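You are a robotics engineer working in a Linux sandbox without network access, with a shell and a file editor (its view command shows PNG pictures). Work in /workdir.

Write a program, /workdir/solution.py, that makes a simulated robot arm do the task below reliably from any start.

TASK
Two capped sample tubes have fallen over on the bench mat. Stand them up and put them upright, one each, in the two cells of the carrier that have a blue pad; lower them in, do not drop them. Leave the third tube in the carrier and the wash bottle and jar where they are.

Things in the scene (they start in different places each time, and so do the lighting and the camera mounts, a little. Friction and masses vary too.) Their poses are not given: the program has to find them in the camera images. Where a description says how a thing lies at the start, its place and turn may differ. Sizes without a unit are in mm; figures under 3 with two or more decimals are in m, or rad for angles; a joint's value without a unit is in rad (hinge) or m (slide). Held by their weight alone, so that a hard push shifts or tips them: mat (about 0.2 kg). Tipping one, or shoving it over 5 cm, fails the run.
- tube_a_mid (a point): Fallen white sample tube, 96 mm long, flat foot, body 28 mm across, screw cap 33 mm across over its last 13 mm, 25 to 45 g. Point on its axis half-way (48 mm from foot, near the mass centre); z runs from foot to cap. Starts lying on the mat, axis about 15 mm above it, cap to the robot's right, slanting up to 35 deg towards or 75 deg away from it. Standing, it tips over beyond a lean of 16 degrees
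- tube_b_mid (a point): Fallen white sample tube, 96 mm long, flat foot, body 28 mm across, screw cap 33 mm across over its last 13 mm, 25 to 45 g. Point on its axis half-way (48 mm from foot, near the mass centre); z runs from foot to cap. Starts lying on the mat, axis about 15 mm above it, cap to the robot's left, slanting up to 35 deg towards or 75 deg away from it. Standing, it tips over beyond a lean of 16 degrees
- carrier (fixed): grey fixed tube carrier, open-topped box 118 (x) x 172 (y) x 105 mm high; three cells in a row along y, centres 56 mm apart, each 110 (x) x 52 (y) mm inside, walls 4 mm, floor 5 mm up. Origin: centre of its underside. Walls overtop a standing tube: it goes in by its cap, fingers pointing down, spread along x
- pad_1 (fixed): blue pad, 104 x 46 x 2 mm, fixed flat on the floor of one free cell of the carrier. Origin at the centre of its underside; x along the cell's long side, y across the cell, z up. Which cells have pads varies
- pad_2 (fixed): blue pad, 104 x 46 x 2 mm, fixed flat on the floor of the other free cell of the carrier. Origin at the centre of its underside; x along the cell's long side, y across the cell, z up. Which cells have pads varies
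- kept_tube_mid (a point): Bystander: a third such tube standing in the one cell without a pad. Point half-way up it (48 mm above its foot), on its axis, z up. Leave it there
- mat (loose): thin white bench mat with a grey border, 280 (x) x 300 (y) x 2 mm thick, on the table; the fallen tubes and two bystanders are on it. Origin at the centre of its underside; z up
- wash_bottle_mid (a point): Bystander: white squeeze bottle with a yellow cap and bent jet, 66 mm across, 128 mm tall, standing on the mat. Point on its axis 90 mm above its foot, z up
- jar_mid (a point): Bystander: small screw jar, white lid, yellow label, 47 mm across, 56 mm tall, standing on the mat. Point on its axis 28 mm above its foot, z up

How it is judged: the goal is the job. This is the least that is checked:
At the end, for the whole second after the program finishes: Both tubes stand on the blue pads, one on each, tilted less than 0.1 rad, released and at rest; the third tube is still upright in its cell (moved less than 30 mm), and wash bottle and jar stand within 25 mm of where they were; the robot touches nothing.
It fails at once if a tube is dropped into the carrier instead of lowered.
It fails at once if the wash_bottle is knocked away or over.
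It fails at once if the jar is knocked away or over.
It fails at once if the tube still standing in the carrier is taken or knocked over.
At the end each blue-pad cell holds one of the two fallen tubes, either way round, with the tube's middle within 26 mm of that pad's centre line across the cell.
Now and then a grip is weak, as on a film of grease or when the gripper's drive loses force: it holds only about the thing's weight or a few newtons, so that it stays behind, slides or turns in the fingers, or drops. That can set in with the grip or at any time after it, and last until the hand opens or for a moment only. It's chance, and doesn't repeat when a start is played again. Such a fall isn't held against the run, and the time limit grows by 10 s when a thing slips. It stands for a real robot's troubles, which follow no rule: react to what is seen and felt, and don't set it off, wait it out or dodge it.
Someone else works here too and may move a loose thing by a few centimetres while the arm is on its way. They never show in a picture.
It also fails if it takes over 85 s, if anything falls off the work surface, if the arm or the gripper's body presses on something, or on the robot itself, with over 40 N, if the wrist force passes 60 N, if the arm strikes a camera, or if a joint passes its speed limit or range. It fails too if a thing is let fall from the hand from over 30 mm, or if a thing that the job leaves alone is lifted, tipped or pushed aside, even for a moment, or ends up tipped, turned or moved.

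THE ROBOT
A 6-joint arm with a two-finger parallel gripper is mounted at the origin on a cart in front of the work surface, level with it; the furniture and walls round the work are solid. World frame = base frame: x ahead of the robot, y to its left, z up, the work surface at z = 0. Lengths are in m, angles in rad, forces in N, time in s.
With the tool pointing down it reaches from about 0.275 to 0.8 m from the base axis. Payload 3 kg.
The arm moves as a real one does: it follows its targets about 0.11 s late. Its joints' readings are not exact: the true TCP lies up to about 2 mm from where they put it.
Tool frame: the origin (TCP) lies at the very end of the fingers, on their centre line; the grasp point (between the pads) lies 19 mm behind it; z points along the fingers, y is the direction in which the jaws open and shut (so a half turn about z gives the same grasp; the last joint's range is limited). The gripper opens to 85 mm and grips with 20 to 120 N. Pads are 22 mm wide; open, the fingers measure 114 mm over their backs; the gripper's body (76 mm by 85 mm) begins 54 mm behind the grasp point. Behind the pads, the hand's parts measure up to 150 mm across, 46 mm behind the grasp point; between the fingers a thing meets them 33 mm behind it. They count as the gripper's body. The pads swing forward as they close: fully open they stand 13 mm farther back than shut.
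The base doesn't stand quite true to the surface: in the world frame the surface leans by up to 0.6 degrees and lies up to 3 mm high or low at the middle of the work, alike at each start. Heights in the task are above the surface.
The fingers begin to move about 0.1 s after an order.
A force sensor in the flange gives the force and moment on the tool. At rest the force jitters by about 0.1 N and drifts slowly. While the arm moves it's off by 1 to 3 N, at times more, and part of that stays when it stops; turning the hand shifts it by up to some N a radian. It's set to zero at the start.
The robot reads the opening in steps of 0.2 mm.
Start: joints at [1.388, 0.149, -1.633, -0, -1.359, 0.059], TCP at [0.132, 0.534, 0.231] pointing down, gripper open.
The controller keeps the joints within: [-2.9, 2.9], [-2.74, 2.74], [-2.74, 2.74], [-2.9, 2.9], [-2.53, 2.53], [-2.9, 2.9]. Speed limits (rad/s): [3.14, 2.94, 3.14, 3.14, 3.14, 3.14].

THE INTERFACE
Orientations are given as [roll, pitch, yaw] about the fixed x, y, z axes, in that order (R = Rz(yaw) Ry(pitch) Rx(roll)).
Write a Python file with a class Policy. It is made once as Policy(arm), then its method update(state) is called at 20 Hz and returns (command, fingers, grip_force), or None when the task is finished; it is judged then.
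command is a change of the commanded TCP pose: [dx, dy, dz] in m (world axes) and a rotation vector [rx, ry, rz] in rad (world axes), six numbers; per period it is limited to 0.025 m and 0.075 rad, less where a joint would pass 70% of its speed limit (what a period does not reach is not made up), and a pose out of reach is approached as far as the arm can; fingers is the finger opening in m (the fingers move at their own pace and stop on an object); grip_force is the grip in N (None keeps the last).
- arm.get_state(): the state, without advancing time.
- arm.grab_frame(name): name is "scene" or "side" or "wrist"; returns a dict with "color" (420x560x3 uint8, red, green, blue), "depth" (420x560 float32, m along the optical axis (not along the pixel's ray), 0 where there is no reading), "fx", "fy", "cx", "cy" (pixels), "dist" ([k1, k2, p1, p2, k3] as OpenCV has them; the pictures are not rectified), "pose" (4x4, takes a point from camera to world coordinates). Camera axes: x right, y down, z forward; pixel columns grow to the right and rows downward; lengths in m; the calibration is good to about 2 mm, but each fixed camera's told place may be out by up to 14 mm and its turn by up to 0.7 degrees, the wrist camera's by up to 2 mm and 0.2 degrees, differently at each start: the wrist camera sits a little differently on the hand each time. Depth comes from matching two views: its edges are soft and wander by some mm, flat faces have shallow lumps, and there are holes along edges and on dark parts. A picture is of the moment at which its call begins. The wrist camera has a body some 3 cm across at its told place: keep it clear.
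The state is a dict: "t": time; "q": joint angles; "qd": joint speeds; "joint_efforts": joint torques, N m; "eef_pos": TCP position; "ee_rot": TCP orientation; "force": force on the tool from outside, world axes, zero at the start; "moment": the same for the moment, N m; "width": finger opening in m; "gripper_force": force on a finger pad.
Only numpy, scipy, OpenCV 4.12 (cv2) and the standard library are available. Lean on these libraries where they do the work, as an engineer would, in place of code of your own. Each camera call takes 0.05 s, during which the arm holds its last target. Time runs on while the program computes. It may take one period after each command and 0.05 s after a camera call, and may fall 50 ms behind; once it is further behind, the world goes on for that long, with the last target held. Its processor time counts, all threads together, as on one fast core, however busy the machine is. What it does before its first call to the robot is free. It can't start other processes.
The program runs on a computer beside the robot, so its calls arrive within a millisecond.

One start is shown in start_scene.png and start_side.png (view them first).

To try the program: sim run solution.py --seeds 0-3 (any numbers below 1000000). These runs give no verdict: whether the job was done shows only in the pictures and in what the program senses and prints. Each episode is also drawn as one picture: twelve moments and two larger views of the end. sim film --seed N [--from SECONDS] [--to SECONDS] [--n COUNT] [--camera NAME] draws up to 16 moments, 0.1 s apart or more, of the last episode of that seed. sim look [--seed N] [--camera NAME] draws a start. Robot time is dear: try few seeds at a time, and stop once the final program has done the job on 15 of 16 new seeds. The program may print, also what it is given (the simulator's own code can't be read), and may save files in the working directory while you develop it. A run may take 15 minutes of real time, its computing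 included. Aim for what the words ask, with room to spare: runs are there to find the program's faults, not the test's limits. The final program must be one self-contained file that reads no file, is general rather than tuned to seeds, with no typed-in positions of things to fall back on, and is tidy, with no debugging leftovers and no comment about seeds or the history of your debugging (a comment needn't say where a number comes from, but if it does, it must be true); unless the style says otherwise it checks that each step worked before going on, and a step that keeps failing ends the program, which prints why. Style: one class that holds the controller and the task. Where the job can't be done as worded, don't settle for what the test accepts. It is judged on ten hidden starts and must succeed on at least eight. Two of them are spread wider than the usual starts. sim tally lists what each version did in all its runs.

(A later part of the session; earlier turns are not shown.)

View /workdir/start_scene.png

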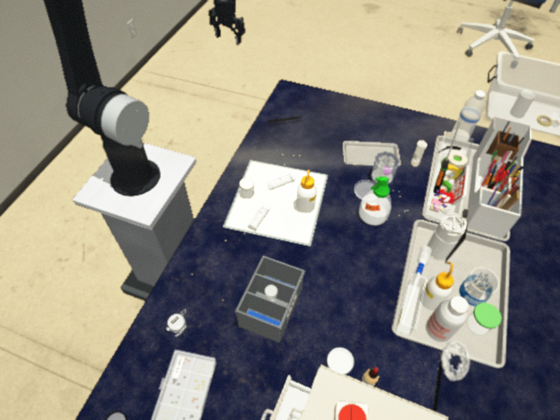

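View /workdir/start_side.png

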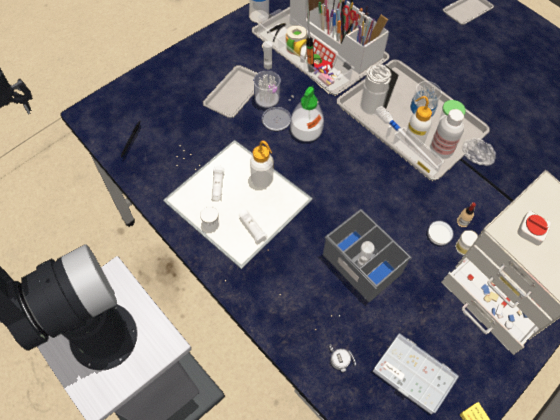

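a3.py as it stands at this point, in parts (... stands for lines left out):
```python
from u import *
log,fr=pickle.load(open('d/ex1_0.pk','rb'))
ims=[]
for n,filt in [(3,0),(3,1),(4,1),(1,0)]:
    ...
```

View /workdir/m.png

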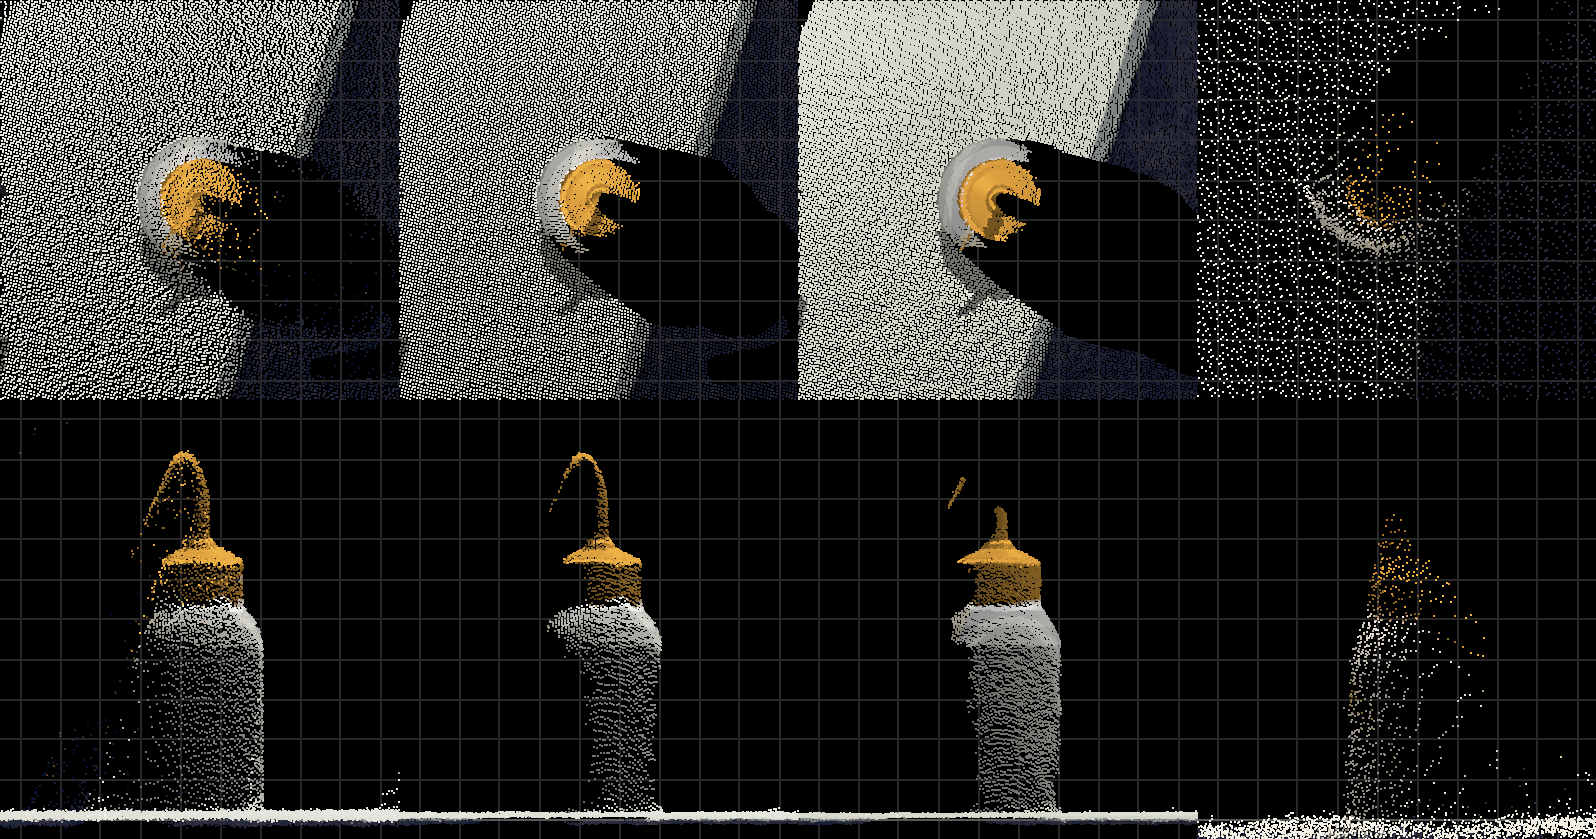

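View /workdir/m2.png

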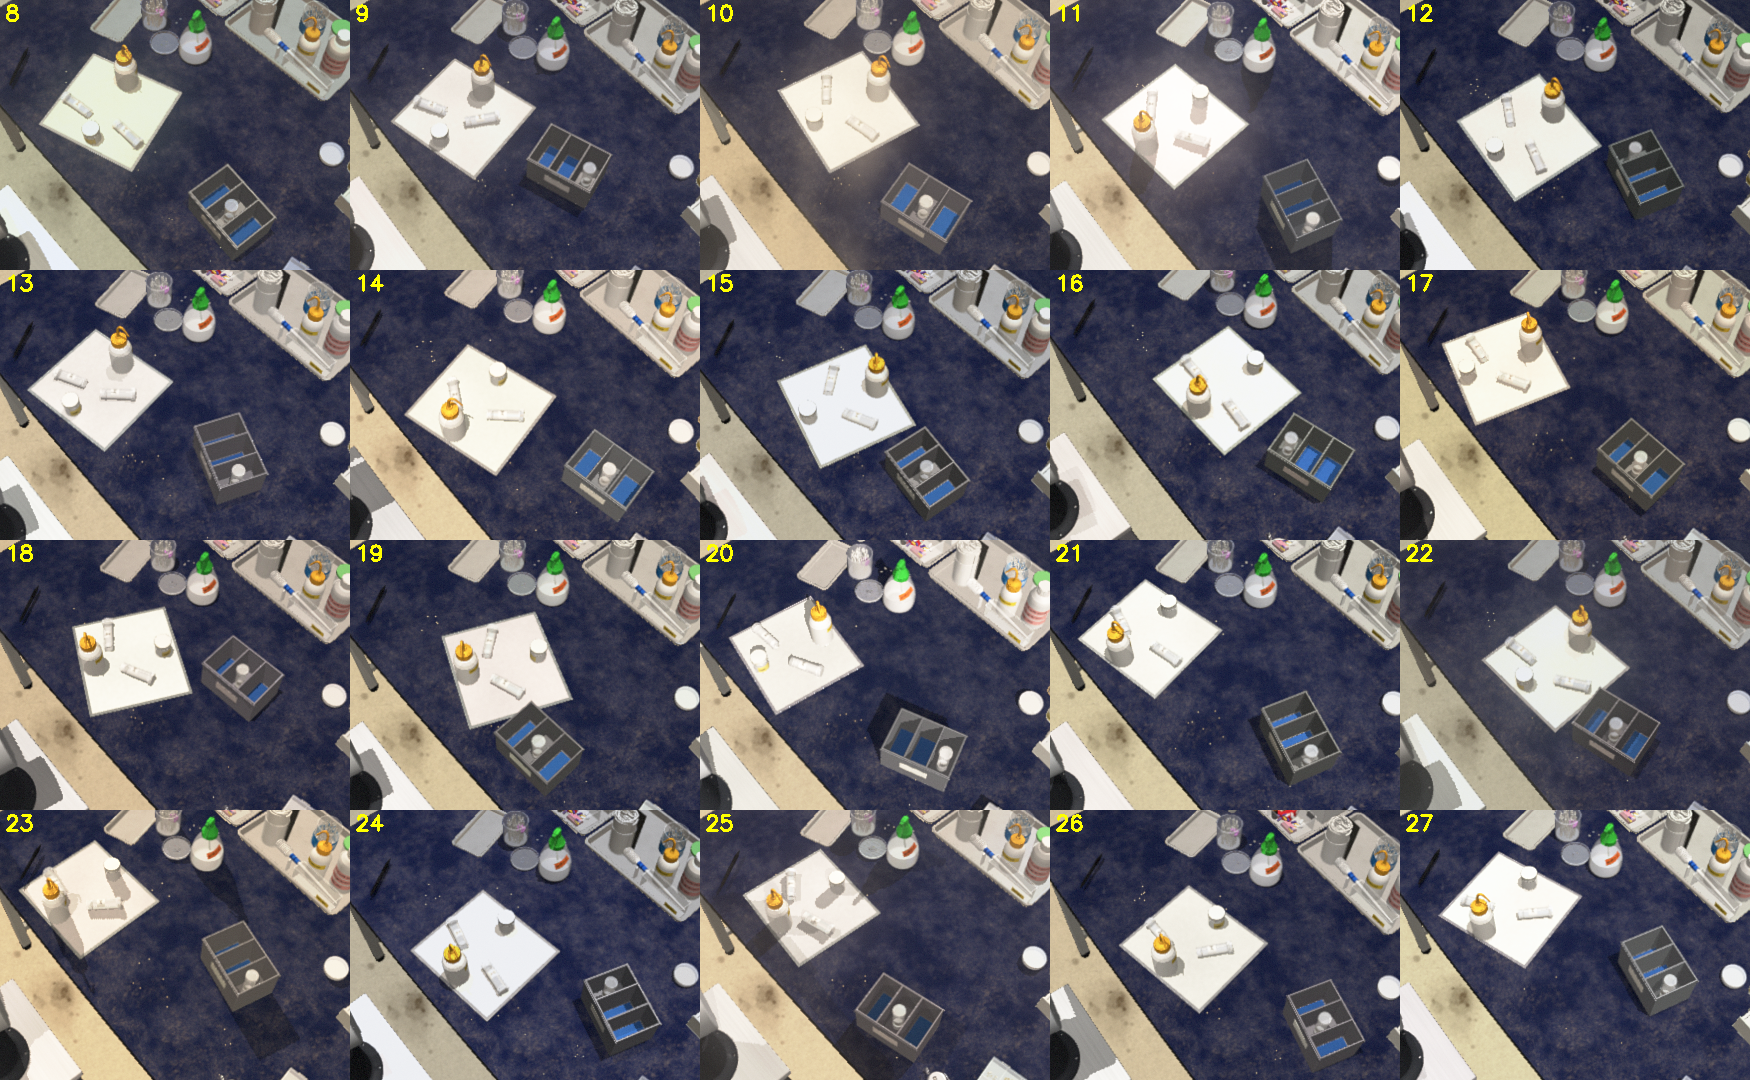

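```bash
cd /workdir; cat > solution.py <<'E'
"""Stand two fallen sample tubes up and lower them into the carrier's padded cells.

A lying tube is gripped at its middle with the hand leaning towards its cap, turned upright
and stood on the mat. It is then gripped by the cap from above and lowered on to a pad until
the wrist feels the floor. The fixed cameras give the rough layout; the wrist camera does the
measuring and checks each step.

Poses are 4x4 matrices. A tube is a 2x3 array: its middle, and its axis from foot to cap.
A step that fails raises RuntimeError, and the job goes on from a fresh look at the bench.
"""
import itertools
from collections import deque

import cv2
import numpy as np
from scipy.ndimage import convolve1d
from scipy.optimize import least_squares
from scipy.spatial.transform import Rotation

# Arm
PERIOD = 0.05
SHOULDER_Z, SHOULDER_Y, UPPER_ARM, FOREARM = 0.28299, 0.01808, 0.37683, 0.5043
WRIST_Y, WRIST_TO_TCP = -0.05044, 0.31857
Q_LOW = np.array([-2.7, -1.2, -2.45, -2.7, -2.25, -2.78])  # inside the joints' ranges, and
Q_HIGH = np.array([2.7, 1.6, -0.35, 2.7, -0.4, 2.78])      # clear of singular and folded poses
TRAVEL_SPEED, TURN_SPEED, JOINT_SPEED = 0.44, 1.35, 1.7
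REACH = (0.275, 0.8)

# Hand
GRIP = 40.0
OPEN = 0.062
EMPTY = 0.02          # fingers closer than this hold no tube
STANDOFF = 0.055      # a grasp is approached from this far back along the fingers
CAP_DEPTH = 0.027     # how far the fingertips reach below the top of the cap
TOUCH_FORCE, BUMP_FORCE = 3.5, 12.0

# Things
TUBE_HALF, BODY_RADIUS, CAP_RADIUS, CAP_LENGTH = 0.048, 0.014, 0.0165, 0.013
CARRIER_HALF = np.array([0.059, 0.086])
CELL_HALF = np.array([0.055, 0.026])
CELL_Y = (-0.056, 0.0, 0.056)
RIM, WALL, PAD_TOP, MAT_TOP = 0.105, 0.004, 0.007, 0.002
BOTTLE_RADIUS, JET_TOP = 0.035, 0.19

# Height map of the bench
MAP_ORIGIN, MAP_SHAPE, MAP_STEP = np.array([0.22, -0.66]), (280, 460), 0.003
LAYERS = np.arange(0.02, 0.32, 0.01)

MAX_FAILURES = 6
UP = np.array([0.0, 0.0, 1.0])


class Policy:
    def __init__(self, arm):
        cv2.setNumThreads(1)
        self.arm = arm
        self.map_xy = MAP_ORIGIN + MAP_STEP * np.moveaxis(np.indices(MAP_SHAPE), 0, -1)
        self.heights = np.zeros(MAP_SHAPE, np.float32)
        self.rays = {}
        self.plane = self.mat = self.bottle = self.carrier = None
        self.pad_cells, self.free_cells = [], []
        self.held = None  # the tube in the hand, in the tool frame
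        self.fingers = OPEN
        self.state = arm.get_state()
        self.forces = deque([self.state["force"]], maxlen=10)
        self.target = self.tool_pose()
        self.camera = np.linalg.inv(self.target) @ arm.grab_frame("wrist")["pose"]
        self.steps = self.run()

    def update(self, state):
        self.state = state
        self.forces.append(state["force"])
        return next(self.steps, None)

    def report(self, text):
        print(f"{self.state['t']:5.1f} s: {text}")

    # ------------------------------------------------------------------ the task

    def run(self):
        try:
            yield from self.survey()
            failures = 0
            while self.free_cells:
                try:
                    tube = yield from self.choose_tube()
                    if not self.is_upright(tube):
                        yield from self.pick(tube)
                        tube = yield from self.stand_up()
                    yield from self.pick(tube)
                    yield from self.lower_into_cell()
                except RuntimeError as fault:
                    self.report(f"step failed: {fault}")
                    yield from self.recover()
                    failures += 1
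                    if failures == MAX_FAILURES:
                        raise RuntimeError(f"{failures} steps failed, the last because {fault}")
            self.report("done: a tube stands on each blue pad")
        except RuntimeError as fault:
            self.report(f"giving up: {fault}")

    def survey(self):
        """Find the layout with the fixed cameras, then measure the carrier from above."""
        self.read_fixed_cameras()
        for height in (0.38, 0.44, 0.34):
            yield from self.travel(self.viewpoint(self.carrier[:2], height))
            points, colors = yield from self.look()
            if self.measure_carrier(points, colors):
                self.free_cells = list(self.pad_cells)
                return
        raise RuntimeError("no carrier with two blue pads is in sight")

    def choose_tube(self):
        """Look over the mat, and round it if need be; return the easiest loose tube."""
        centre = np.array(cv2.minAreaRect(self.mat)[0])
        places = [centre, self.carrier[:2], centre + [0.15, 0], centre + [0, 0.2], centre - [0.1, 0]]
        for place in places:
            yield from self.travel(self.viewpoint(place, 0.47))
            points, colors = yield from self.look()
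            if place is centre:
                self.measure_mat(points, colors)
            options = [(self.plan_grasp(tube)[0], tube) for tube in self.find_tubes(points, colors)]
            score, tube = max(options, key=lambda option: option[0], default=(-np.inf, None))
            if np.isfinite(score):
                return tube
        raise RuntimeError("no tube that can be gripped is in sight")

    def pick(self, tube):
        """Grip a tube, following it if it has been moved, and lift it a little."""
        upright = self.is_upright(tube)
        for _ in range(4):
            score, style, opening = self.plan_grasp(tube)
            if not np.isfinite(score):
                raise RuntimeError("there is no room to grip the tube")
            self.fingers = opening
            yield from self.travel(self.backed(self.grasp_pose(tube, style), STANDOFF))
            seen = self.find_tubes(*(yield from self.look()))
            seen = [other for other in seen if self.is_upright(other) == upright
                    and np.linalg.norm(other[0] - tube[0]) < 0.08]
            if not seen:
                raise RuntimeError("the tube is not where it was")
            planned, tube = tube, min(seen, key=lambda other: np.linalg.norm(other[0] - tube[0]))
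            if np.linalg.norm(tube[0] - planned[0]) < 0.007 and tube[1] @ planned[1] > 0.99:
                break
        else:
            raise RuntimeError("the tube keeps moving")
        grasp = self.grasp_pose(tube, style)
        yield from self.move_straight(grasp, 0.12)
        yield from self.set_fingers(0.0)
        if not EMPTY < self.state["width"] < 2 * CAP_RADIUS + 0.005:
            raise RuntimeError("the fingers did not close on the tube")
        self.heights[self.footprint(tube)] = 0
        self.held = gripped = self.moved_tube(np.linalg.inv(grasp), tube)
        yield from self.move_straight(self.raised(grasp, 0.015 if upright else 0.03), 0.15)
        yield from self.check_held()
        if np.linalg.norm(self.held[0] - gripped[0]) > 0.007:
            raise RuntimeError("the tube slid as it was lifted")

    def stand_up(self):
        """Stand the held tube on the mat, let go of it and return it."""
        for _ in range(3):
            pose = self.plan_set_down(self.held[1], TUBE_HALF)
            if pose is None:
                break
            spot = self.moved_tube(pose, self.held)[0]
            yield from self.travel(self.raised(pose, 0.022))
            yield from self.check_held()
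            axis = pose[:3, :3] @ self.held[1]
            if axis[2] < np.cos(0.15):
                continue
            turn = Rotation.from_rotvec(np.cross(axis, UP)).as_matrix() @ pose[:3, :3]
            yield from self.touch_down(self.pose(turn, spot - turn @ self.held[0]))
            yield from self.check_held()
            tube = self.moved_tube(self.tool_pose(), self.held)
            if tube[1, 2] > np.cos(0.1) and self.height(tube[0]) < MAT_TOP + TUBE_HALF + 0.006:
                yield from self.let_go()
                self.heights[self.near(tube[0], CAP_RADIUS)] = MAT_TOP + 2 * TUBE_HALF
                return np.array([tube[0], UP])
            yield from self.move_straight(self.raised(self.target, 0.025), 0.15)
        yield from self.lay_down()
        raise RuntimeError("the tube could not be stood up with this grip")

    def lay_down(self):
        """Lay the held tube on an open part of the mat, where a better grip can be had."""
        up = np.cross(self.held[1], [0, 1, 0])
        pose = self.plan_set_down(-np.sign(up[2]) * up, CAP_RADIUS)
        if pose is not None:
            yield from self.travel(self.raised(pose, 0.04))
            yield from self.touch_down(pose)
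            yield from self.let_go()

    def lower_into_cell(self):
        """Carry the tube held by its cap to a free cell and set it on the pad."""
        cell = max(self.free_cells,
                   key=lambda y: np.linalg.norm(self.cell_centre(y) - self.target[:2, 3]))
        spot = self.above_surface(self.cell_centre(cell), PAD_TOP + TUBE_HALF)
        turns = [self.pointing_down(self.carrier[2] + side * np.pi / 2) for side in (1, -1)]
        turn = min(turns, key=lambda turn: self.effort(self.pose(turn, spot)))
        hover = self.raised(self.pose(turn, spot - turn @ self.held[0]), RIM + 0.025)
        yield from self.travel(hover)
        yield from self.check_held()
        if -self.held[1, 2] < np.cos(0.15):
            raise RuntimeError("the tube hangs crooked")
        placed = self.pose(turn, spot - turn @ self.held[0])
        yield from self.touch_down(placed, via=self.raised(placed, RIM))
        if self.height(self.moved_tube(self.tool_pose(), self.held)[0]) > PAD_TOP + TUBE_HALF + 0.005:
            yield from self.check_held()
            if self.moved_tube(self.tool_pose(), self.held)[0, 2] > spot[2] + 0.007:
                raise RuntimeError("the tube stopped above the pad")
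        yield from self.let_go(0.11)
        points, _ = yield from self.look()
        if not self.cell_has_tube(points, cell):
            raise RuntimeError("the tube does not stand in its cell")
        self.free_cells.remove(cell)
        self.report("a tube stands on its pad")

    def recover(self):
        """Get the hand empty and clear, putting down gently whatever it still holds."""
        if self.held is not None and self.state["width"] > EMPTY:
            try:
                yield from self.put_back()
            except RuntimeError as fault:
                self.report(f"while putting the tube back: {fault}")
                if self.state["width"] > EMPTY and self.gap_below_held() > 0.025:
                    raise
        yield from self.let_go()

    def put_back(self):
        """Lower the held tube on to the bench, away from the carrier."""
        if self.over_carrier(self.target[:3, 3], 0.05):
            rise = max(RIM + 0.03 - self.gap_below_held(), 0.0)
            yield from self.move_straight(self.raised(self.target, rise), 0.15)
            pose = self.plan_set_down(self.held[1], TUBE_HALF)
            if pose is None:
                raise RuntimeError("there is no room on the mat")
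            yield from self.travel(self.raised(pose, 0.025))
        yield from self.touch_down(self.raised(self.target, -self.gap_below_held()))

    def gap_below_held(self):
        middle, axis = self.moved_tube(self.target, self.held)
        return (self.height(middle) - MAT_TOP
                - TUBE_HALF * abs(axis[2]) - BODY_RADIUS * np.hypot(*axis[:2]))

    # ------------------------------------------------------------------ planning

    def viewpoint(self, xy, height):
        """Tool pose that puts the wrist camera over xy, its clear view centred below it."""
        bearing = np.arctan2(xy[1], xy[0])
        radius = np.clip(np.hypot(*xy), 0.38, 0.7)
        turn = self.pointing_down(bearing) @ Rotation.from_euler("y", 0.09).as_matrix()
        eye = np.array([radius * np.cos(bearing), radius * np.sin(bearing), height])
        return self.pose(turn, eye - turn @ self.camera[:3, 3])

    def grasp_pose(self, tube, style):
        """The style is a yaw for a standing tube; for a lying one it is the lean towards the
        cap, the camera's side (+1: towards the foot) and a shift along the tube."""
        middle, axis = tube
        if self.is_upright(tube):
            cap_top = middle + TUBE_HALF * axis
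            return self.pose(self.pointing_down(style), cap_top - CAP_DEPTH * UP)
        lean, side, shift = style
        up = self.unit(UP - axis[2] * axis)
        z = -np.cos(lean) * up - np.sin(lean) * axis
        x = side * (np.sin(lean) * up - np.cos(lean) * axis)
        depth = 0.011 * (1 - abs(np.sin(lean))) / np.cos(lean) + 0.001  # pad corners clear the mat
        return self.pose(np.column_stack([x, np.cross(z, x), z]), middle + shift * axis + depth * z)

    def plan_grasp(self, tube):
        """Return the best grasp's score (-inf if there is none), style and finger opening."""
        if self.is_upright(tube):
            yaws = np.radians(np.arange(0, 360, 15))
            styles = list(self.carrier[2] + np.pi / 2 + yaws)
            merit = 5 - 0.7 * abs(np.sin(yaws))
        else:
            styles = list(itertools.product(np.radians([45, 38, 30, 22, 15, 0, -20]),
                                            (1, -1), (0.002, 0.014, -0.012)))
            merit = np.array([-2.5 * abs(lean - 0.66) + 0.6 * side - 50 * abs(shift)
                              - 3 * (lean < 0.2) for lean, side, shift in styles])
        poses = np.array([self.grasp_pose(tube, style) for style in styles])
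        field = self.distance_field(ignore=self.footprint(tube))
        merit -= 0.25 * (self.effort(poses) + self.effort(self.backed(poses, STANDOFF)))
        options = []
        for opening, penalty in ((OPEN, 0.0), (0.048, 0.5)):
            room = np.min([self.clearance(self.backed(poses, back), self.hand_spheres(opening), field)
                           for back in (0, STANDOFF / 2, STANDOFF)], axis=0)
            score = np.where(room > 0.003, merit + 200 * np.minimum(room, 0.018) - penalty, -np.inf)
            options.append((score.max(), styles[score.argmax()], opening))
        return max(options, key=lambda option: option[0])

    def plan_set_down(self, up, middle_height):
        """Tool pose that rests the held tube on an open spot of the mat with the tool-frame
        direction `up` vertical, or None."""
        field = self.distance_field()
        spots = self.map_xy[::6, ::6][self.on_mat(-0.035)[::6, ::6]]
        if not len(spots):
            return None
        space = field[self.map_index(spots)][:, 0]
        inland = np.array([cv2.pointPolygonTest(self.mat, tuple(xy), True) for xy in spots])
        merit = (50 * np.minimum(space, 0.075) + 15 * np.minimum(inland, 0.07)
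                 - 4 * np.linalg.norm(spots - self.target[:2, 3], axis=1))
        best = np.argsort(-merit)[:16]
        level = Rotation.align_vectors([UP], [up])[0]
        turns = (Rotation.from_rotvec(np.outer(np.radians(np.arange(0, 360, 20)), UP)) * level).as_matrix()
        middles = np.array([self.above_surface(xy, MAT_TOP + middle_height) for xy in spots[best]])
        poses = self.pose(turns, middles[:, None] - turns @ self.held[0])
        retreats = self.backed(poses, STANDOFF)
        room = self.clearance(np.array([poses, retreats]), self.hand_spheres(OPEN), field).min(axis=0)
        score = (merit[best, None] + 150 * np.minimum(room, 0.025)
                 - 0.5 * (self.effort(poses) + self.effort(retreats)))
        score[(room < 0.006) | (space[best, None] < 0.03)] = -np.inf
        if not np.isfinite(score.max()):
            return None
        return poses[np.unravel_index(score.argmax(), score.shape)]

    def plan_route(self, goal):
        """Poses, one per period, along the lowest arch to the goal that keeps clear of things."""
        field = self.distance_field()
        spheres = self.hand_spheres(max(self.fingers, self.state["width"]))
        if self.held is not None:
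            centres = self.held[0] + np.outer(np.linspace(-0.036, 0.036, 7), self.held[1])
            spheres = np.vstack([spheres, np.c_[centres, np.full(7, 0.019)]])
        ends = np.array([self.target, goal])
        low, high = np.sort(ends[:, 2, 3])
        best, best_slack = None, -0.01
        for top in np.r_[low, (low + high) / 2, np.arange(high, max(high, 0.36) + 0.01, 0.035)]:
            tops = ends.copy()
            tops[:, 2, 3] = np.maximum(tops[:, 2, 3], top)
            corners, reachable = self.inverse(np.array([ends[0], *tops, ends[1]]))
            if not reachable[-1]:
                raise RuntimeError("the pose is out of reach")
            joints = np.vstack([np.linspace(a, b, 12) for a, b in itertools.pairwise(corners)])
            path = self.timed(joints, TRAVEL_SPEED)
            room = self.clearance(path, spheres, field)
            from_ends = np.linalg.norm(path[:, None, :3, 3] - ends[:, :3, 3], axis=-1)
            wanted = np.minimum((room[[0, -1]] - 0.004 + 0.1 * from_ends).min(axis=1), 0.022)
            slack = (room - wanted).min()
            if slack >= 0:
                return path
            if slack > best_slack:
                best, best_slack = path, slack
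        if best is None:
            raise RuntimeError("there is no clear way for the hand")
        return best

    def timed(self, joints, speed):
        """Tool poses, one per period, that run smoothly along a joint path within the speeds."""
        poses = self.forward(joints)
        spans = np.max([np.linalg.norm(np.diff(poses[:, :3, 3], axis=0), axis=1) / speed,
                        self.angle_between(poses[:-1], poses[1:]) / TURN_SPEED,
                        abs(np.diff(joints, axis=0)).max(axis=1) / JOINT_SPEED], axis=0)
        times = np.r_[0, np.cumsum(spans + 1e-6)]
        ramp = np.array([1, 2, 2, 2, 2, 2, 1] if speed > 0.25 else [1, 2, 2, 2, 1], float)
        lead = len(ramp) // 2
        ticks = PERIOD * np.arange(1 - lead, np.ceil(times[-1] / PERIOD) + lead + 1)
        samples = np.column_stack([np.interp(ticks, times, joint) for joint in joints.T])
        return self.forward(convolve1d(samples, ramp / ramp.sum(), axis=0, mode="nearest"))

    def effort(self, poses):
        """Rough time to get to the poses; infinite for those out of reach."""
        joints, reachable = self.inverse(poses)
        swing = abs(joints - self.state["q"]).max(axis=-1) / JOINT_SPEED
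        turn = self.angle_between(poses, self.target) / TURN_SPEED
        return np.where(reachable, np.maximum(swing, turn), np.inf)

    def hand_spheres(self, opening):
        """Rows of x, y, z, radius in the tool frame that cover the hand, camera and wrist."""
        half = opening / 2
        finger = [(x, half + 0.007, z, 0.008)
                  for x in (-0.005, 0.005) for z in (-0.009, -0.021, -0.033, -0.045)]
        finger += [(0, half + 0.018, -0.064, 0.019), (0, 0.046 + half / 3, -0.088, 0.019),
                   (0, 0.05, -0.11, 0.021), (0, 0.02, -0.08, 0.023)]
        body = [(0, 0, z, 0.047) for z in np.arange(-0.115, -0.26, -0.025)]
        body += [(0, 0, -0.27, 0.06), (0, 0, -WRIST_TO_TCP, 0.095), (*self.camera[:3, 3], 0.028)]
        return np.vstack([finger, np.array(finger) * [1, -1, 1, 1], body])

    def distance_field(self, ignore=False):
        """For each map cell and layer, the level distance to whatever reaches into the layer."""
        heights = np.where(ignore, 0, self.heights)
        heights[self.over_carrier(self.map_xy)] = RIM
        if self.bottle is not None:
            heights[self.near(self.bottle, BOTTLE_RADIUS)] = JET_TOP
        layers = [cv2.distanceTransform((heights < top - 0.009).astype(np.uint8), cv2.DIST_L2, 5)
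                  for top in LAYERS]
        return np.moveaxis(np.array(layers) * MAP_STEP, 0, -1)

    def clearance(self, poses, spheres, field):
        """Least gap at each pose between the spheres and things; the fingers may near the bench."""
        centres = spheres[:, :3] @ np.swapaxes(poses[..., :3, :3], -1, -2) + poses[..., None, :3, 3]
        height = self.height(centres)
        above = np.maximum(height[..., None] - LAYERS, 0)
        gap = np.sqrt((field[self.map_index(centres)] ** 2 + above ** 2).min(axis=-1))
        gap = np.where(spheres[:, 3] > 0.01, np.minimum(gap, height), gap)
        return (gap - spheres[:, 3]).min(axis=-1)

    # ------------------------------------------------------------------ motion

    def command(self, pose):
        """One period's command towards a pose."""
        if self.held is not None and self.state["width"] < EMPTY:
            self.held = None
            raise RuntimeError("the tube slipped out of the fingers")
        turn = Rotation.from_matrix(pose[:3, :3] @ self.target[:3, :3].T).as_rotvec()
        step = np.r_[pose[:3, 3] - self.target[:3, 3], turn]
        self.target = pose
        return step, self.fingers, GRIP

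    def felt(self):
        """The force that has come on in the last moments; the sensor's slow shifts drop out."""
        return self.forces[-1] - np.mean(list(self.forces)[:5], axis=0)

    def follow(self, path):
        """Run along a path; on a bump, give way and return False."""
        for pose in path:
            if np.linalg.norm(self.felt()) > BUMP_FORCE:
                yield from self.give_way(0.002)
                return False
            yield self.command(pose)
        return True

    def give_way(self, distance):
        """Take back the target's lead on the arm, and a little more along the felt force."""
        goal = self.tool_pose()[:3, 3] + distance * self.unit(self.felt())
        count = int(np.linalg.norm(goal - self.target[:3, 3]) / 0.02) + 1
        for position in np.linspace(self.target[:3, 3], goal, count + 1)[1:]:
            yield self.command(self.pose(self.target[:3, :3], position))
        yield from self.settle()
        self.forces.extend([self.state["force"]] * self.forces.maxlen)

    def travel(self, goal):
        if not (yield from self.follow(self.plan_route(goal))):
            raise RuntimeError("the hand bumped into something on its way")

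    def straight_path(self, corners, speed):
        poses = [self.target]
        for corner in corners:
            start = poses[-1]
            turn = Rotation.from_matrix(corner[:3, :3] @ start[:3, :3].T).as_rotvec()
            share = np.linspace(0, 1, 7)[1:, None]
            poses.extend(self.pose(Rotation.from_rotvec(share * turn).as_matrix() @ start[:3, :3],
                                   start[:3, 3] + share * (corner[:3, 3] - start[:3, 3])))
        return self.timed(self.inverse(np.array(poses))[0], speed)

    def move_straight(self, goal, speed):
        if not (yield from self.follow(self.straight_path([goal], speed))):
            raise RuntimeError("the hand met something")

    def touch_down(self, pose, via=None):
        """Lower to just above a pose, then creep down until the held tube is felt to land."""
        margin, creep = 0.006, 0.0006
        start = self.raised(pose, margin)
        if not (yield from self.follow(self.straight_path([start] if via is None else [via, start], 0.16))):
            return
        for depth in np.arange(creep, 2 * margin, creep):
            yield self.command(self.raised(start, -depth))
            if self.felt()[2] > TOUCH_FORCE:
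                yield from self.give_way(0.0)
                return
        yield from self.settle()

    def settle(self):
        for tick in range(10):
            yield self.command(self.target)
            if tick >= 1 and abs(self.state["qd"]).max() < 0.03:
                return

    def set_fingers(self, opening):
        """Order an opening and wait until the fingers have stopped."""
        self.fingers = opening
        widths = []
        while len(widths) < 6 or (np.ptp(widths[-3:]) > 0.0005 and len(widths) < 30):
            yield self.command(self.target)
            widths.append(self.state["width"])

    def let_go(self, retreat=STANDOFF):
        self.held = None
        yield from self.set_fingers(OPEN)
        self.forces.extend([self.state["force"]] * self.forces.maxlen)
        yield from self.move_straight(self.backed(self.target, retreat), 0.22)

    # ------------------------------------------------------------------ vision

    def cloud(self, frame, sharp):
        """World points and colours of a frame; `sharp` drops the smeared depth along edges."""
        depth = cv2.medianBlur(frame["depth"], 3)
        key = (frame["fx"], frame["cx"], frame["cy"])
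        if key not in self.rays:
            pixels = np.indices(depth.shape, np.float32)[::-1].reshape(2, -1).T
            matrix = np.array([[frame["fx"], 0, frame["cx"]], [0, frame["fy"], frame["cy"]], [0, 0, 1]])
            flat = cv2.undistortPoints(pixels[:, None].copy(), matrix, np.asarray(frame["dist"]))
            self.rays[key] = cv2.convertPointsToHomogeneous(flat)[:, 0]
        good = depth > 0
        if sharp:
            good &= cv2.morphologyEx(depth, cv2.MORPH_GRADIENT, np.ones((3, 3))) < 0.002 + 0.022 * depth
        good = np.flatnonzero(good)
        points = self.rays[key].take(good, axis=0) * depth.take(good)[:, None]
        return self.moved_points(frame["pose"], points), frame["color"].reshape(-1, 3).take(good, axis=0)

    def look(self):
        """Take a wrist picture, update the height map and return the points off the hand."""
        yield from self.settle()
        frame = self.arm.grab_frame("wrist")
        self.target = self.tool_pose()
        points, colors = self.cloud(frame, sharp=True)
        x, y, z = self.moved_points(np.linalg.inv(self.target), points).T
        keep = ~((z < 0.008) & (abs(x) < 0.045) & (abs(y) < 0.085)) & (points[:, 2] > -0.02)
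        points, colors = points[keep], colors[keep]

        # Forget whatever the camera now sees past.
        cells = np.nonzero(self.heights > 0.008)
        tops = np.c_[self.map_xy[cells], self.heights[cells] - 0.003]
        x, y, z = self.moved_points(np.linalg.inv(frame["pose"]), tops).T
        z = np.maximum(z, 1e-3)
        nearest = np.pad(cv2.erode(cv2.medianBlur(frame["depth"], 3), np.ones((5, 5))), 1)
        rows = np.clip(frame["fy"] * y / z + frame["cy"] + 1.5, 0, nearest.shape[0] - 1).astype(int)
        cols = np.clip(frame["fx"] * x / z + frame["cx"] + 1.5, 0, nearest.shape[1] - 1).astype(int)
        self.heights[cells] *= nearest[rows, cols] < z + 0.005
        self.heights = np.maximum(self.heights, self.height_map(points, self.height(points)))
        return points, colors

    def check_held(self):
        """Measure how the tube sits in the fingers."""
        yield from self.settle()
        frame = self.arm.grab_frame("wrist")
        points, colors = self.cloud(frame, sharp=True)
        local = self.moved_points(self.camera @ np.linalg.inv(frame["pose"]), points)
        keep = np.flatnonzero((abs(local[:, 1]) < 0.02) & (abs(local[:, 0]) < 0.09) & (local[:, 2] < 0.1))
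        points, colors, local = points[keep], colors[keep], local[keep]
        x, y, z = local.T
        finger = (abs(x) < 0.016) & (z < 0.004) & (abs(y) > self.state["width"] / 2 - 0.004)
        local = local[~finger & (colors.min(axis=1) > 55) & (self.height(points) > PAD_TOP + 0.005)]
        tube, error = self.fit_tube(local, self.held)
        if error > 0.0012 or tube[1] @ self.held[1] < 0.98:
            tube, error = self.fit_tube(local, self.search_in_hand(local))
        if error > 0.002:
            raise RuntimeError("the tube is not seen in the fingers")
        self.held = tube

    def search_in_hand(self, points):
        """The turn and slide of the held tube between the pads that best explains the points."""
        points = points[::len(points) // 150 + 1]
        angles = np.arctan2(self.held[1, 2], self.held[1, 0]) + np.radians(np.arange(-84, 85, 6))
        angle, along, across = (grid.ravel()[:, None] for grid in np.meshgrid(
            angles, np.arange(-0.048, 0.049, 0.006), np.arange(-0.02, 0.021, 0.005)))
        axes = np.cos(angle) * [1, 0, 0] + np.sin(angle) * UP
        middles = along * axes + across * np.cross(axes, [0, 1, 0]) - 0.01 * UP
        misses = abs(self.tube_distance(points, (middles[:, None], axes[:, None])))
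        best = np.minimum(misses, 0.006).sum(axis=1).argmin()
        return np.array([middles[best], axes[best]])

    def read_fixed_cameras(self):
        """Rough places of the mat and the carrier, and the heights of the clutter round them."""
        carriers, mats = [], []
        for name in ("scene", "side"):
            points, colors = self.cloud(self.arm.grab_frame(name), sharp=False)
            radius = np.hypot(points[:, 0], points[:, 1])
            work = (radius > REACH[0]) & (radius < REACH[1]) & (points[:, 0] > MAP_ORIGIN[0])
            self.plane = self.fit_plane(points[work], 0.05)
            height = self.height(points)
            heights = self.height_map(points, height)
            self.heights = np.maximum(self.heights, heights)
            carriers.append(self.match_carrier(heights))
            flat = work & (abs(height) < 0.01)
            mats.append(self.outline_mat(points[flat], colors[flat]))
        self.plane = np.zeros(3)
        self.carrier = max(carriers, key=lambda match: match[0])[1]
        self.mat = min(mats, key=lambda outline: abs(cv2.contourArea(outline) - 0.28 * 0.3))
        self.heights[self.over_carrier(self.map_xy, 0.04) & (self.heights < RIM + 0.02)] = 0
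        # The bottle's jet is too thin for these cameras, so the whole mat counts as that high.
        self.heights[self.on_mat(0.0)] = JET_TOP

    def match_carrier(self, heights):
        """Score and x, y, yaw of the best match to the carrier's rim in a height map."""
        rim = (abs(cv2.dilate(heights, np.ones((2, 2))) - RIM + 0.005) < 0.018).astype(np.float32)
        rim = cv2.GaussianBlur(rim, (0, 0), 1.2)[::2, ::2]
        half = 21
        rim = np.pad(rim, half)
        offsets = 2 * MAP_STEP * (np.moveaxis(np.indices((2 * half + 1,) * 2), 0, -1) - half)
        centres = self.map_xy[::2, ::2]
        in_reach = np.linalg.norm(centres, axis=-1) < REACH[1]
        matches = []
        for yaw in np.radians(np.arange(-90, 90, 5)):
            walls = np.exp(-(self.wall_distance(offsets, (0, 0, yaw)) / 0.006) ** 2).astype(np.float32)
            score = cv2.matchTemplate(rim, walls, cv2.TM_CCOEFF) * in_reach
            matches.append((score.max(), np.r_[centres.reshape(-1, 2)[score.argmax()], yaw]))
        return max(matches, key=lambda match: match[0])

    def measure_carrier(self, points, colors):
        """Fit the carrier's rim and find the padded cells; return whether that worked."""
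        self.plane = self.fit_plane(points, 0.015)
        height = self.height(points)
        self.carrier = self.match_carrier(self.height_map(points, height))[1]
        rim = points[(abs(height - RIM) < 0.008) & self.over_carrier(points, 0.012)]
        rim = rim[self.wall_distance(rim, self.carrier) < 0.009]
        if len(rim) < 200:
            return False
        self.carrier = least_squares(lambda carrier: self.wall_distance(rim, carrier), self.carrier,
                                     loss="soft_l1", f_scale=0.002, x_scale=[1, 1, 15]).x
        floor = (height < 0.02) & self.over_carrier(points)
        red, _, blue = colors[floor].T.astype(float)
        pads = points[floor][blue > 1.35 * red + 8]
        self.pad_cells = [y for y in CELL_Y if self.in_cell(pads, y).sum() > 150
                          and not self.cell_has_tube(points, y)]
        return len(self.pad_cells) == 2

    def measure_mat(self, points, colors):
        """From a view over the mat: its outline, the surface's plane and the bottle's place."""
        flat = abs(self.height(points)) < 0.009
        before = self.on_mat(0.03)
        self.mat = self.outline_mat(points[flat], colors[flat])
        inside = self.on_mat(0.0)[self.map_index(points)]
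        self.plane = self.fit_plane(points[flat] - np.outer(inside[flat], MAT_TOP * UP), 0.015)
        height = self.height(points)
        self.heights[before] = self.height_map(points, height)[before]
        cap = (abs(height - 0.13) < 0.012) & self.on_mat(0.03)[self.map_index(points)]
        red, green, blue = colors[cap].T.astype(float)
        yellow = points[cap][(red > 1.5 * blue + 15) & (red > 0.9 * green)]
        if len(yellow) > 50:
            self.bottle = np.median(yellow[:, :2], axis=0)

    def outline_mat(self, points, colors):
        """Convex outline of the largest white patch among points on the surface."""
        white = colors.min(axis=1)
        level = cv2.threshold(white, 0, 255, cv2.THRESH_OTSU)[0]
        mask = self.height_map(points, white > level).astype(np.uint8)
        mask = cv2.morphologyEx(mask, cv2.MORPH_CLOSE, np.ones((3, 3)))
        mask = cv2.morphologyEx(mask, cv2.MORPH_OPEN, np.ones((5, 5)))
        contours = cv2.findContours(mask, cv2.RETR_EXTERNAL, cv2.CHAIN_APPROX_SIMPLE)[0]
        if not contours:
            raise RuntimeError("the mat is not in sight")
        hull = cv2.convexHull(max(contours, key=cv2.contourArea))[:, 0, ::-1]
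        return (MAP_ORIGIN + MAP_STEP * hull).astype(np.float32)

    def find_tubes(self, points, colors):
        """The tubes that lie or stand outside the carrier."""
        keep = np.flatnonzero(self.height(points) > 0.01)
        keep = keep[~self.over_carrier(points[keep], 0.004) & (colors[keep].min(axis=1) > 40)]
        points = points[keep]
        heights = self.height_map(points, self.height(points))
        heights = cv2.morphologyEx(heights, cv2.MORPH_CLOSE, np.ones((3, 3)))
        tubes = []
        for upright, low, high, shortest, longest in ((False, 0.023, 0.042, 0.06, 0.11),
                                                      (True, 0.089, 0.106, 0.02, 0.042)):
            mask = ((heights > low) & (heights < high)).astype(np.uint8)
            count, labels = cv2.connectedComponents(cv2.morphologyEx(mask, cv2.MORPH_OPEN, np.ones((3, 3))))
            for label in range(1, count):
                patch = self.map_xy[labels == label]
                centre = patch.mean(axis=0)
                directions = np.linalg.svd(patch - centre, full_matrices=False)[2]
                length, width = np.ptp(patch @ directions.T, axis=0)
                if not (shortest < length < longest and 0.012 < width < 0.042):
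                    continue
                middle = self.above_surface(centre, MAT_TOP + (TUBE_HALF if upright else BODY_RADIUS))
                axes = [UP] if upright else [np.r_[directions[0], 0], np.r_[-directions[0], 0]]
                nearby = points[np.linalg.norm(points - middle, axis=1) < 0.08]
                tube, error = min((self.fit_tube(nearby, np.array([middle, axis])) for axis in axes),
                                  key=lambda fit: fit[1])
                if error < 0.0017:
                    tubes.append(np.array([tube[0] + TUBE_HALF * (tube[1] - UP), UP]) if upright else tube)
        return tubes

    def fit_tube(self, points, tube):
        """Fit the tube's shape to the points near a guess; return it and the mean miss."""
        points = points[::len(points) // 3000 + 1]
        for band, loss in ((0.012, "soft_l1"), (0.006, "cauchy")):
            near = points[self.tube_distance(points, tube) < band]
            if len(near) < 60:
                return tube, np.inf
            near = near[::len(near) // 700 + 1]
            across = np.linalg.svd(tube[1:])[2][1:] / TUBE_HALF

            def nudged(change, start=tube, across=across):
                return np.array([start[0] + change[:3], self.unit(start[1] + change[3:] @ across)])

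            fit = least_squares(lambda change: self.tube_distance(near, nudged(change)), np.zeros(5),
                                loss=loss, f_scale=0.001, x_scale=0.003, ftol=1e-3, max_nfev=15)
            tube = nudged(fit.x)
        return tube, np.minimum(abs(fit.fun), 0.004).mean()

    def cell_has_tube(self, points, cell):
        """Whether a level cap shows in the cell at the height of a standing tube's top."""
        top = points[abs(self.height(points) - PAD_TOP - 2 * TUBE_HALF) < 0.007]
        top = top[self.in_cell(top, cell)]
        if len(top) < 50:
            return False
        top = top[abs(top[:, 2] - np.median(top[:, 2])) < 0.0025]
        return self.height_map(top, np.ones(len(top))).sum() * MAP_STEP ** 2 > 0.7 * np.pi * CAP_RADIUS ** 2

    @staticmethod
    def fit_plane(points, band):
        """Coefficients of z = ax + by + c for the bulk of the points within a band about z = 0."""
        points = points[abs(points[:, 2]) < band][::20].astype(float)
        if len(points) < 50:
            raise RuntimeError("the work surface is not in sight")
        terms = np.c_[points[:, :2], np.ones(len(points))]
        return least_squares(lambda plane: terms @ plane - points[:, 2], [0, 0, np.median(points[:, 2])],
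                             jac=lambda _: terms.copy(), loss="cauchy", f_scale=0.002).x

    # ------------------------------------------------------------------ the bench's geometry

    def height(self, points):
        return points @ np.r_[-self.plane[:2], 1] - self.plane[2]

    def above_surface(self, xy, height):
        return np.r_[xy, xy @ self.plane[:2] + self.plane[2] + height]

    @staticmethod
    def map_index(points):
        return tuple(np.clip((points[..., i] - MAP_ORIGIN[i]) / MAP_STEP + 0.5, 0, MAP_SHAPE[i] - 1)
                     .astype(int) for i in (0, 1))

    def height_map(self, points, values):
        """The greatest value in each map cell. The border, where outside points land, is blank."""
        cells = np.zeros(MAP_SHAPE, np.float32)
        np.maximum.at(cells.ravel(), np.ravel_multi_index(self.map_index(points), MAP_SHAPE),
                      values.astype(np.float32))
        return np.pad(cells[1:-1, 1:-1], 1)

    def near(self, point, radius):
        return np.hypot(self.map_xy[..., 0] - point[0], self.map_xy[..., 1] - point[1]) < radius

    def on_mat(self, margin):
        """Map cells on the mat, grown by a margin (shrunk if it is negative)."""
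        corners = np.column_stack(self.map_index(self.mat)[::-1]).astype(np.int32)
        mask = cv2.fillConvexPoly(np.zeros(MAP_SHAPE, np.uint8), corners, 1)
        cv2.polylines(mask, [corners], True, int(margin >= 0), 1 + int(2 * abs(margin) / MAP_STEP))
        return mask > 0

    def footprint(self, tube):
        """Map cells that a tube accounts for."""
        ends = tube[0] + np.outer([-0.04, 0.04], tube[1])
        first, last = np.column_stack(self.map_index(ends)[::-1]).tolist()
        mask = cv2.line(np.zeros(MAP_SHAPE, np.uint8), first, last, 1, int(0.054 / MAP_STEP))
        return (mask > 0) & (self.heights < self.height(ends).max() + 0.025)

    @staticmethod
    def carrier_coordinates(points, carrier):
        x, y = points[..., 0] - carrier[0], points[..., 1] - carrier[1]
        cos, sin = np.cos(carrier[2]), np.sin(carrier[2])
        return cos * x + sin * y, cos * y - sin * x

    def over_carrier(self, points, margin=0.0):
        x, y = self.carrier_coordinates(points, self.carrier)
        return (abs(x) < CARRIER_HALF[0] + margin) & (abs(y) < CARRIER_HALF[1] + margin)

    def in_cell(self, points, cell):
        x, y = self.carrier_coordinates(points, self.carrier)
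        return (abs(x) < CELL_HALF[0] - 0.005) & (abs(y - cell) < CELL_HALF[1] - 0.005)

    def cell_centre(self, cell):
        return self.carrier[:2] + cell * np.array([-np.sin(self.carrier[2]), np.cos(self.carrier[2])])

    def wall_distance(self, points, carrier):
        """Level distance to the middle of the carrier's nearest wall or divider."""
        x, y = np.abs(self.carrier_coordinates(points, carrier))
        wall_x, wall_y = CARRIER_HALF - WALL / 2
        across = np.minimum(abs(y - wall_y), abs(y - CELL_HALF[1] - WALL / 2))
        return np.minimum(np.hypot(x - wall_x, np.maximum(y - wall_y, 0)),
                          np.hypot(across, np.maximum(x - wall_x, 0)))

    @staticmethod
    def tube_distance(points, tube):
        """Signed distance from points to the surface of a tube."""
        offset = points - tube[0]
        along = (offset * tube[1]).sum(axis=-1)
        radial = np.sqrt(np.maximum((offset ** 2).sum(axis=-1) - along ** 2, 0))

        def cylinder(centre, half, radius):
            end, side = abs(along - centre) - half, radial - radius
            return np.hypot(np.maximum(end, 0), np.maximum(side, 0)) + np.minimum(np.maximum(end, side), 0)

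        return np.minimum(cylinder(0, TUBE_HALF, BODY_RADIUS),
                          cylinder(TUBE_HALF - CAP_LENGTH / 2, CAP_LENGTH / 2, CAP_RADIUS))

    @staticmethod
    def is_upright(tube):
        return tube[1, 2] > 0.9

    # ------------------------------------------------------------------ poses and kinematics

    def tool_pose(self):
        return self.pose(Rotation.from_euler("xyz", self.state["ee_rot"]).as_matrix(), self.state["eef_pos"])

    def forward(self, joints):
        """Tool poses for rows of joint angles."""
        base = self.about(2, joints[..., 0])
        upper = base @ self.about(1, joints[..., 1])
        fore = upper @ self.about(1, -joints[..., 2]) @ self.about(2, joints[..., 3])
        tool = fore @ self.about(1, -joints[..., 4]) @ self.about(2, joints[..., 5] + np.pi)
        return self.pose(tool, base @ [0, SHOULDER_Y, SHOULDER_Z] + UPPER_ARM * upper[..., 2]
                         + fore @ [0, WRIST_Y, FOREARM] + WRIST_TO_TCP * tool[..., 2])

    def inverse(self, poses):
        """Elbow-up joint angles for tool poses, and whether each pose can be reached.
        The wrist's sideways offset is solved by fixed-point iteration."""
        pointing = poses[..., :3, 2]
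        wrist = end = poses[..., :3, 3] - WRIST_TO_TCP * pointing
        for _ in range(10):
            x, y, z = np.moveaxis(end - SHOULDER_Z * UP, -1, 0)
            out = np.sqrt(np.maximum(x * x + y * y - SHOULDER_Y ** 2, 0))
            base = np.arctan2(y, x) - np.arctan2(SHOULDER_Y, out)
            bend = np.arccos(np.clip((out ** 2 + z ** 2 - UPPER_ARM ** 2 - FOREARM ** 2)
                                     / (2 * UPPER_ARM * FOREARM), -1, 1))
            lift = np.arctan2(out, z) - np.arctan2(FOREARM * np.sin(bend), UPPER_ARM + FOREARM * np.cos(bend))
            fore = self.about(2, base) @ self.about(1, lift + bend)
            end = wrist - WRIST_Y * self.unit(np.cross(fore[..., 2], pointing))
        rest = np.swapaxes(fore, -1, -2) @ poses[..., :3, :3]
        joints = np.stack([base, lift, -bend, np.arctan2(rest[..., 1, 2], rest[..., 0, 2]),
                           -np.arccos(np.clip(rest[..., 2, 2], -1, 1)),
                           np.arctan2(-rest[..., 2, 1], rest[..., 2, 0])], axis=-1)
        miss = np.linalg.norm((self.forward(joints) - poses)[..., :3, 3], axis=-1)
        return joints, (miss < 3e-4) & ((joints > Q_LOW) & (joints < Q_HIGH)).all(axis=-1)

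    @staticmethod
    def about(axis, angles):
        turns = Rotation.from_rotvec(np.outer(angles, np.eye(3)[axis])).as_matrix()
        return turns.reshape(*np.shape(angles), 3, 3)

    @staticmethod
    def pointing_down(yaw):
        return Rotation.from_euler("xyz", [np.pi, 0, yaw]).as_matrix()

    @staticmethod
    def pose(turn, position):
        pose = np.zeros((*np.shape(position)[:-1], 4, 4))
        pose[..., :3, :3], pose[..., :3, 3], pose[..., 3, 3] = turn, position, 1
        return pose

    def raised(self, pose, rise):
        return self.pose(pose[..., :3, :3], pose[..., :3, 3] + rise * UP)

    def backed(self, pose, distance):
        return self.pose(pose[..., :3, :3], pose[..., :3, 3] - distance * pose[..., :3, 2])

    @staticmethod
    def angle_between(first, second):
        trace = (first[..., :3, :3] * second[..., :3, :3]).sum(axis=(-1, -2))
        return np.arccos(np.clip((trace - 1) / 2, -1, 1))

    @staticmethod
    def moved_points(pose, points):
        return points @ pose[:3, :3].T + pose[:3, 3]

    @staticmethod
    def moved_tube(pose, tube):
        return np.array([pose[:3, :3] @ tube[0] + pose[:3, 3], pose[:3, :3] @ tube[1]])

    @staticmethod
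    def unit(vectors):
        return vectors / (np.linalg.norm(vectors, axis=-1, keepdims=True) + 1e-12)
E
cat > tail.py <<'E'

# ---- development wrapper
import pickle,os,time,inspect
np.set_printoptions(precision=4,suppress=True,linewidth=170)
_P=Policy
class _Arm:
    def __init__(s,a): s.a=a; s.fr=[]; s.p=None
    def get_state(s): return s.a.get_state()
    def grab_frame(s,n):
        f=s.a.grab_frame(n); p=s.p
        s.fr.append((n,p.state,f,{k:getattr(p,k,None) for k in('plane','carrier','held','mat','camera','bottle')})); return f
class Policy(_P):
    def __init__(s,arm):
        s.log=[]; a=_Arm(arm); a.p=s; _P.__init__(s,a); s.dumped=False
    def update(s,st):
        try: c=_P.update(s,st)
        except Exception:
            import traceback; print(traceback.format_exc()); c=None
        s.log.append((st,c,s.target))
        if c is None or (st['t']>84 and not s.dumped):
            s.dumped=True
            n=f'/workdir/d/r{int(s.carrier[0]*1000)}_{int(-s.carrier[1]*1000)}.pk'; pickle.dump((s.log,s.arm.fr,s.heights),open(n,'wb')); print(n)
        return c
    def fit_tube(s,p,t):
        r=_P.fit_tube(s,p,t); s.errs=getattr(s,'errs',[])+[round(float(r[1])*1e3,2)]; return r
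    def find_tubes(s,*a):
        s.errs=[]; r=_P.find_tubes(s,*a); s.report(f'  tubes {[t.ravel() for t in r]} {s.errs}'.replace('array','')); return r
    def plan_grasp(s,t):
        r=_P.plan_grasp(s,t); s.report(f'  grasp {r[0]:.2f} {np.array(r[1])} {r[2]}'); return r
    def check_held(s):
        s.errs=[]
        try: yield from _P.check_held(s)
        finally: s.report(f'  held {None if s.held is None else s.held.ravel()} {s.errs} w {s.state["width"]:.4f} f {s.state["gripper_force"]:.1f}')
    def touch_down(s,pose,**k):
        n=len(s.log); r=yield from _P.touch_down(s,pose,**k)
        f=np.array([l[0]['force'][2] for l in s.log[n:]])
        s.report(f'  touch {(s.state["eef_pos"]-pose[:3,3])*1e3} {(f-f[0])[-14:].round(1)}'); return r
E
cat > go.sh <<'E'
cat solution.py tail.py > dev.py; sim run dev.py --seeds $1
E
cat > t1.py <<'E'
from u import *
import solution as S,time
log,fr=pickle.load(open('d/ex1_0.pk','rb'))
class A:
    w=2
    def get_state(s): return fr[s.w][1]
    def grab_frame(s,n): return fr[{'scene':0,'side':1,'wrist':s.w}[n]][2]
a=A();p=S.Policy(a)
def T(n,f,*x):
    t=time.process_time();r=f(*x);print(n,round(time.process_time()-t,3));return r
def run(g):
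    try:
        while 1: next(g)
    except StopIteration as e: return e.value
print(p.inverse(p.target),p.state['q'])
T('fixed',p.read_fixed_cameras);print(p.carrier,cv2.minAreaRect(p.mat))
print(len(T('route',p.plan_route,p.viewpoint(p.carrier[:2],.38))))
for w in 5,6:
    a.w=w;p.state=a.get_state();v=T('look',run,p.look());print(T('car',p.measure_carrier,*v),p.carrier,p.pad_cells,[p.cell_has_tube(v[0],y) for y in S.CELL_Y])
for w in 7,3:
    a.w=w;p.state=a.get_state();v=T('look',run,p.look());T('mat',p.measure_mat,*v);print(p.bottle,p.plane,cv2.minAreaRect(p.mat))
    ts=T('tubes',p.find_tubes,*v);print(ts)
cv2.imwrite('m.png',cv2.resize(cv2.applyColorMap(np.clip(p.heights*1200,0,255).astype('u1'),cv2.COLORMAP_TURBO),None,fx=2,fy=2))
for t in ts:
    g=T('grasp',p.plan_grasp,t);G=p.grasp_pose(t,g[1]);print(g,p.inverse(G))
    p.held=p.moved_tube(np.linalg.inv(G),t);p.heights[p.footprint(t)]=0;p.target=p.raised(G,.03);p.state=dict(p.state,q=p.inverse(G)[0])
    s=T('set',p.plan_set_down,p.held[1],.048);print(s,p.inverse(s),len(T('route',p.plan_route,p.raised(s,.022))));p.held=None
E
OPENBLAS_NUM_THREADS=1 python3 t1.py
```

View /workdir/m.png

```text
(array([ 1.3879,  0.1496, -1.6335,  0.0001, -1.3595,  0.0589]), np.True_) [ 1.3879  0.1496 -1.6335  0.0001 -1.3595  0.0589]
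fixed 0.133
[ 0.508  -0.156   0.1745] ((0.4885961413383484, 0.14340746402740479), (0.3033456802368164, 0.28151193261146545), 72.6459732055664)
route 0.04
45
look 0.029
car 0.039
True [ 0.511  -0.1628  0.1868] [0.0, 0.056] [np.True_, False, False]
look 0.012
car 0.039
True [ 0.5104 -0.1625  0.1835] [0.0, 0.056] [np.True_, False, False]
look 0.012
mat 0.017
[0.5738 0.113 ] [-0.0074  0.0073  0.0036] ((0.4962942898273468, 0.13605180382728577), (0.3026418685913086, 0.28132790327072144), 72.2842025756836)
tubes 0.029
[array([[ 0.4554,  0.0692,  0.0172],
       [ 0.1722, -0.985 ,  0.0113]]), array([[0.4872, 0.238 , 0.0182],
       [0.3771, 0.9258, 0.0256]])]
look 0.012
mat 0.017
[0.5838 0.1153] [-0.0098  0.0029  0.0052] ((0.4975491762161255, 0.13445904850959778), (0.30164429545402527, 0.2816011905670166), 71.99584197998047)
tubes 0.03
[array([[ 0.456 ,  0.0689,  0.0172],
       [ 0.1627, -0.9865,  0.0186]]), array([[0.4882, 0.2355, 0.0173],
       [0.3643, 0.9311, 0.0205]])]
grasp 0.032
(np.float64(3.409347698089199), (np.float64(0.5235987755982988), 1, 0.002), 0.062) (array([-0.1174,  0.3317, -1.9513,  0.5548, -1.081 , -2.1729]), np.True_)
set 0.036
route 0.034
[[-0.25   -0.866   0.433   0.4572]
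 [-0.433   0.5     0.75    0.1015]
 [-0.866  -0.     -0.5     0.0493]
 [ 0.      0.      0.      1.    ]] (array([-0.4227,  0.2542, -2.2685,  1.3218, -1.0952,  0.7066]), np.True_) 66
grasp 0.033
(np.float64(2.6534225446390605), (np.float64(0.6632251157578453), 1, 0.002), 0.062) (array([ 0.6798,  0.802 , -1.3815, -0.3015, -1.5364,  2.7242]), np.True_)
set 0.035
route 0.038
[[-0.3078 -0.866   0.394   0.4745]
 [-0.5332  0.5     0.6824  0.1003]
 [-0.788   0.     -0.6157  0.0489]
 [ 0.      0.      0.      1.    ]] (array([-0.3243,  0.1832, -2.2325,  1.2094, -0.9715,  0.9074]), np.True_) 48
/workdir/solution.py:391: RuntimeWarning: overflow encountered in square
  gap = np.sqrt((field[self.map_index(centres)] ** 2 + above ** 2).min(axis=-1))
```

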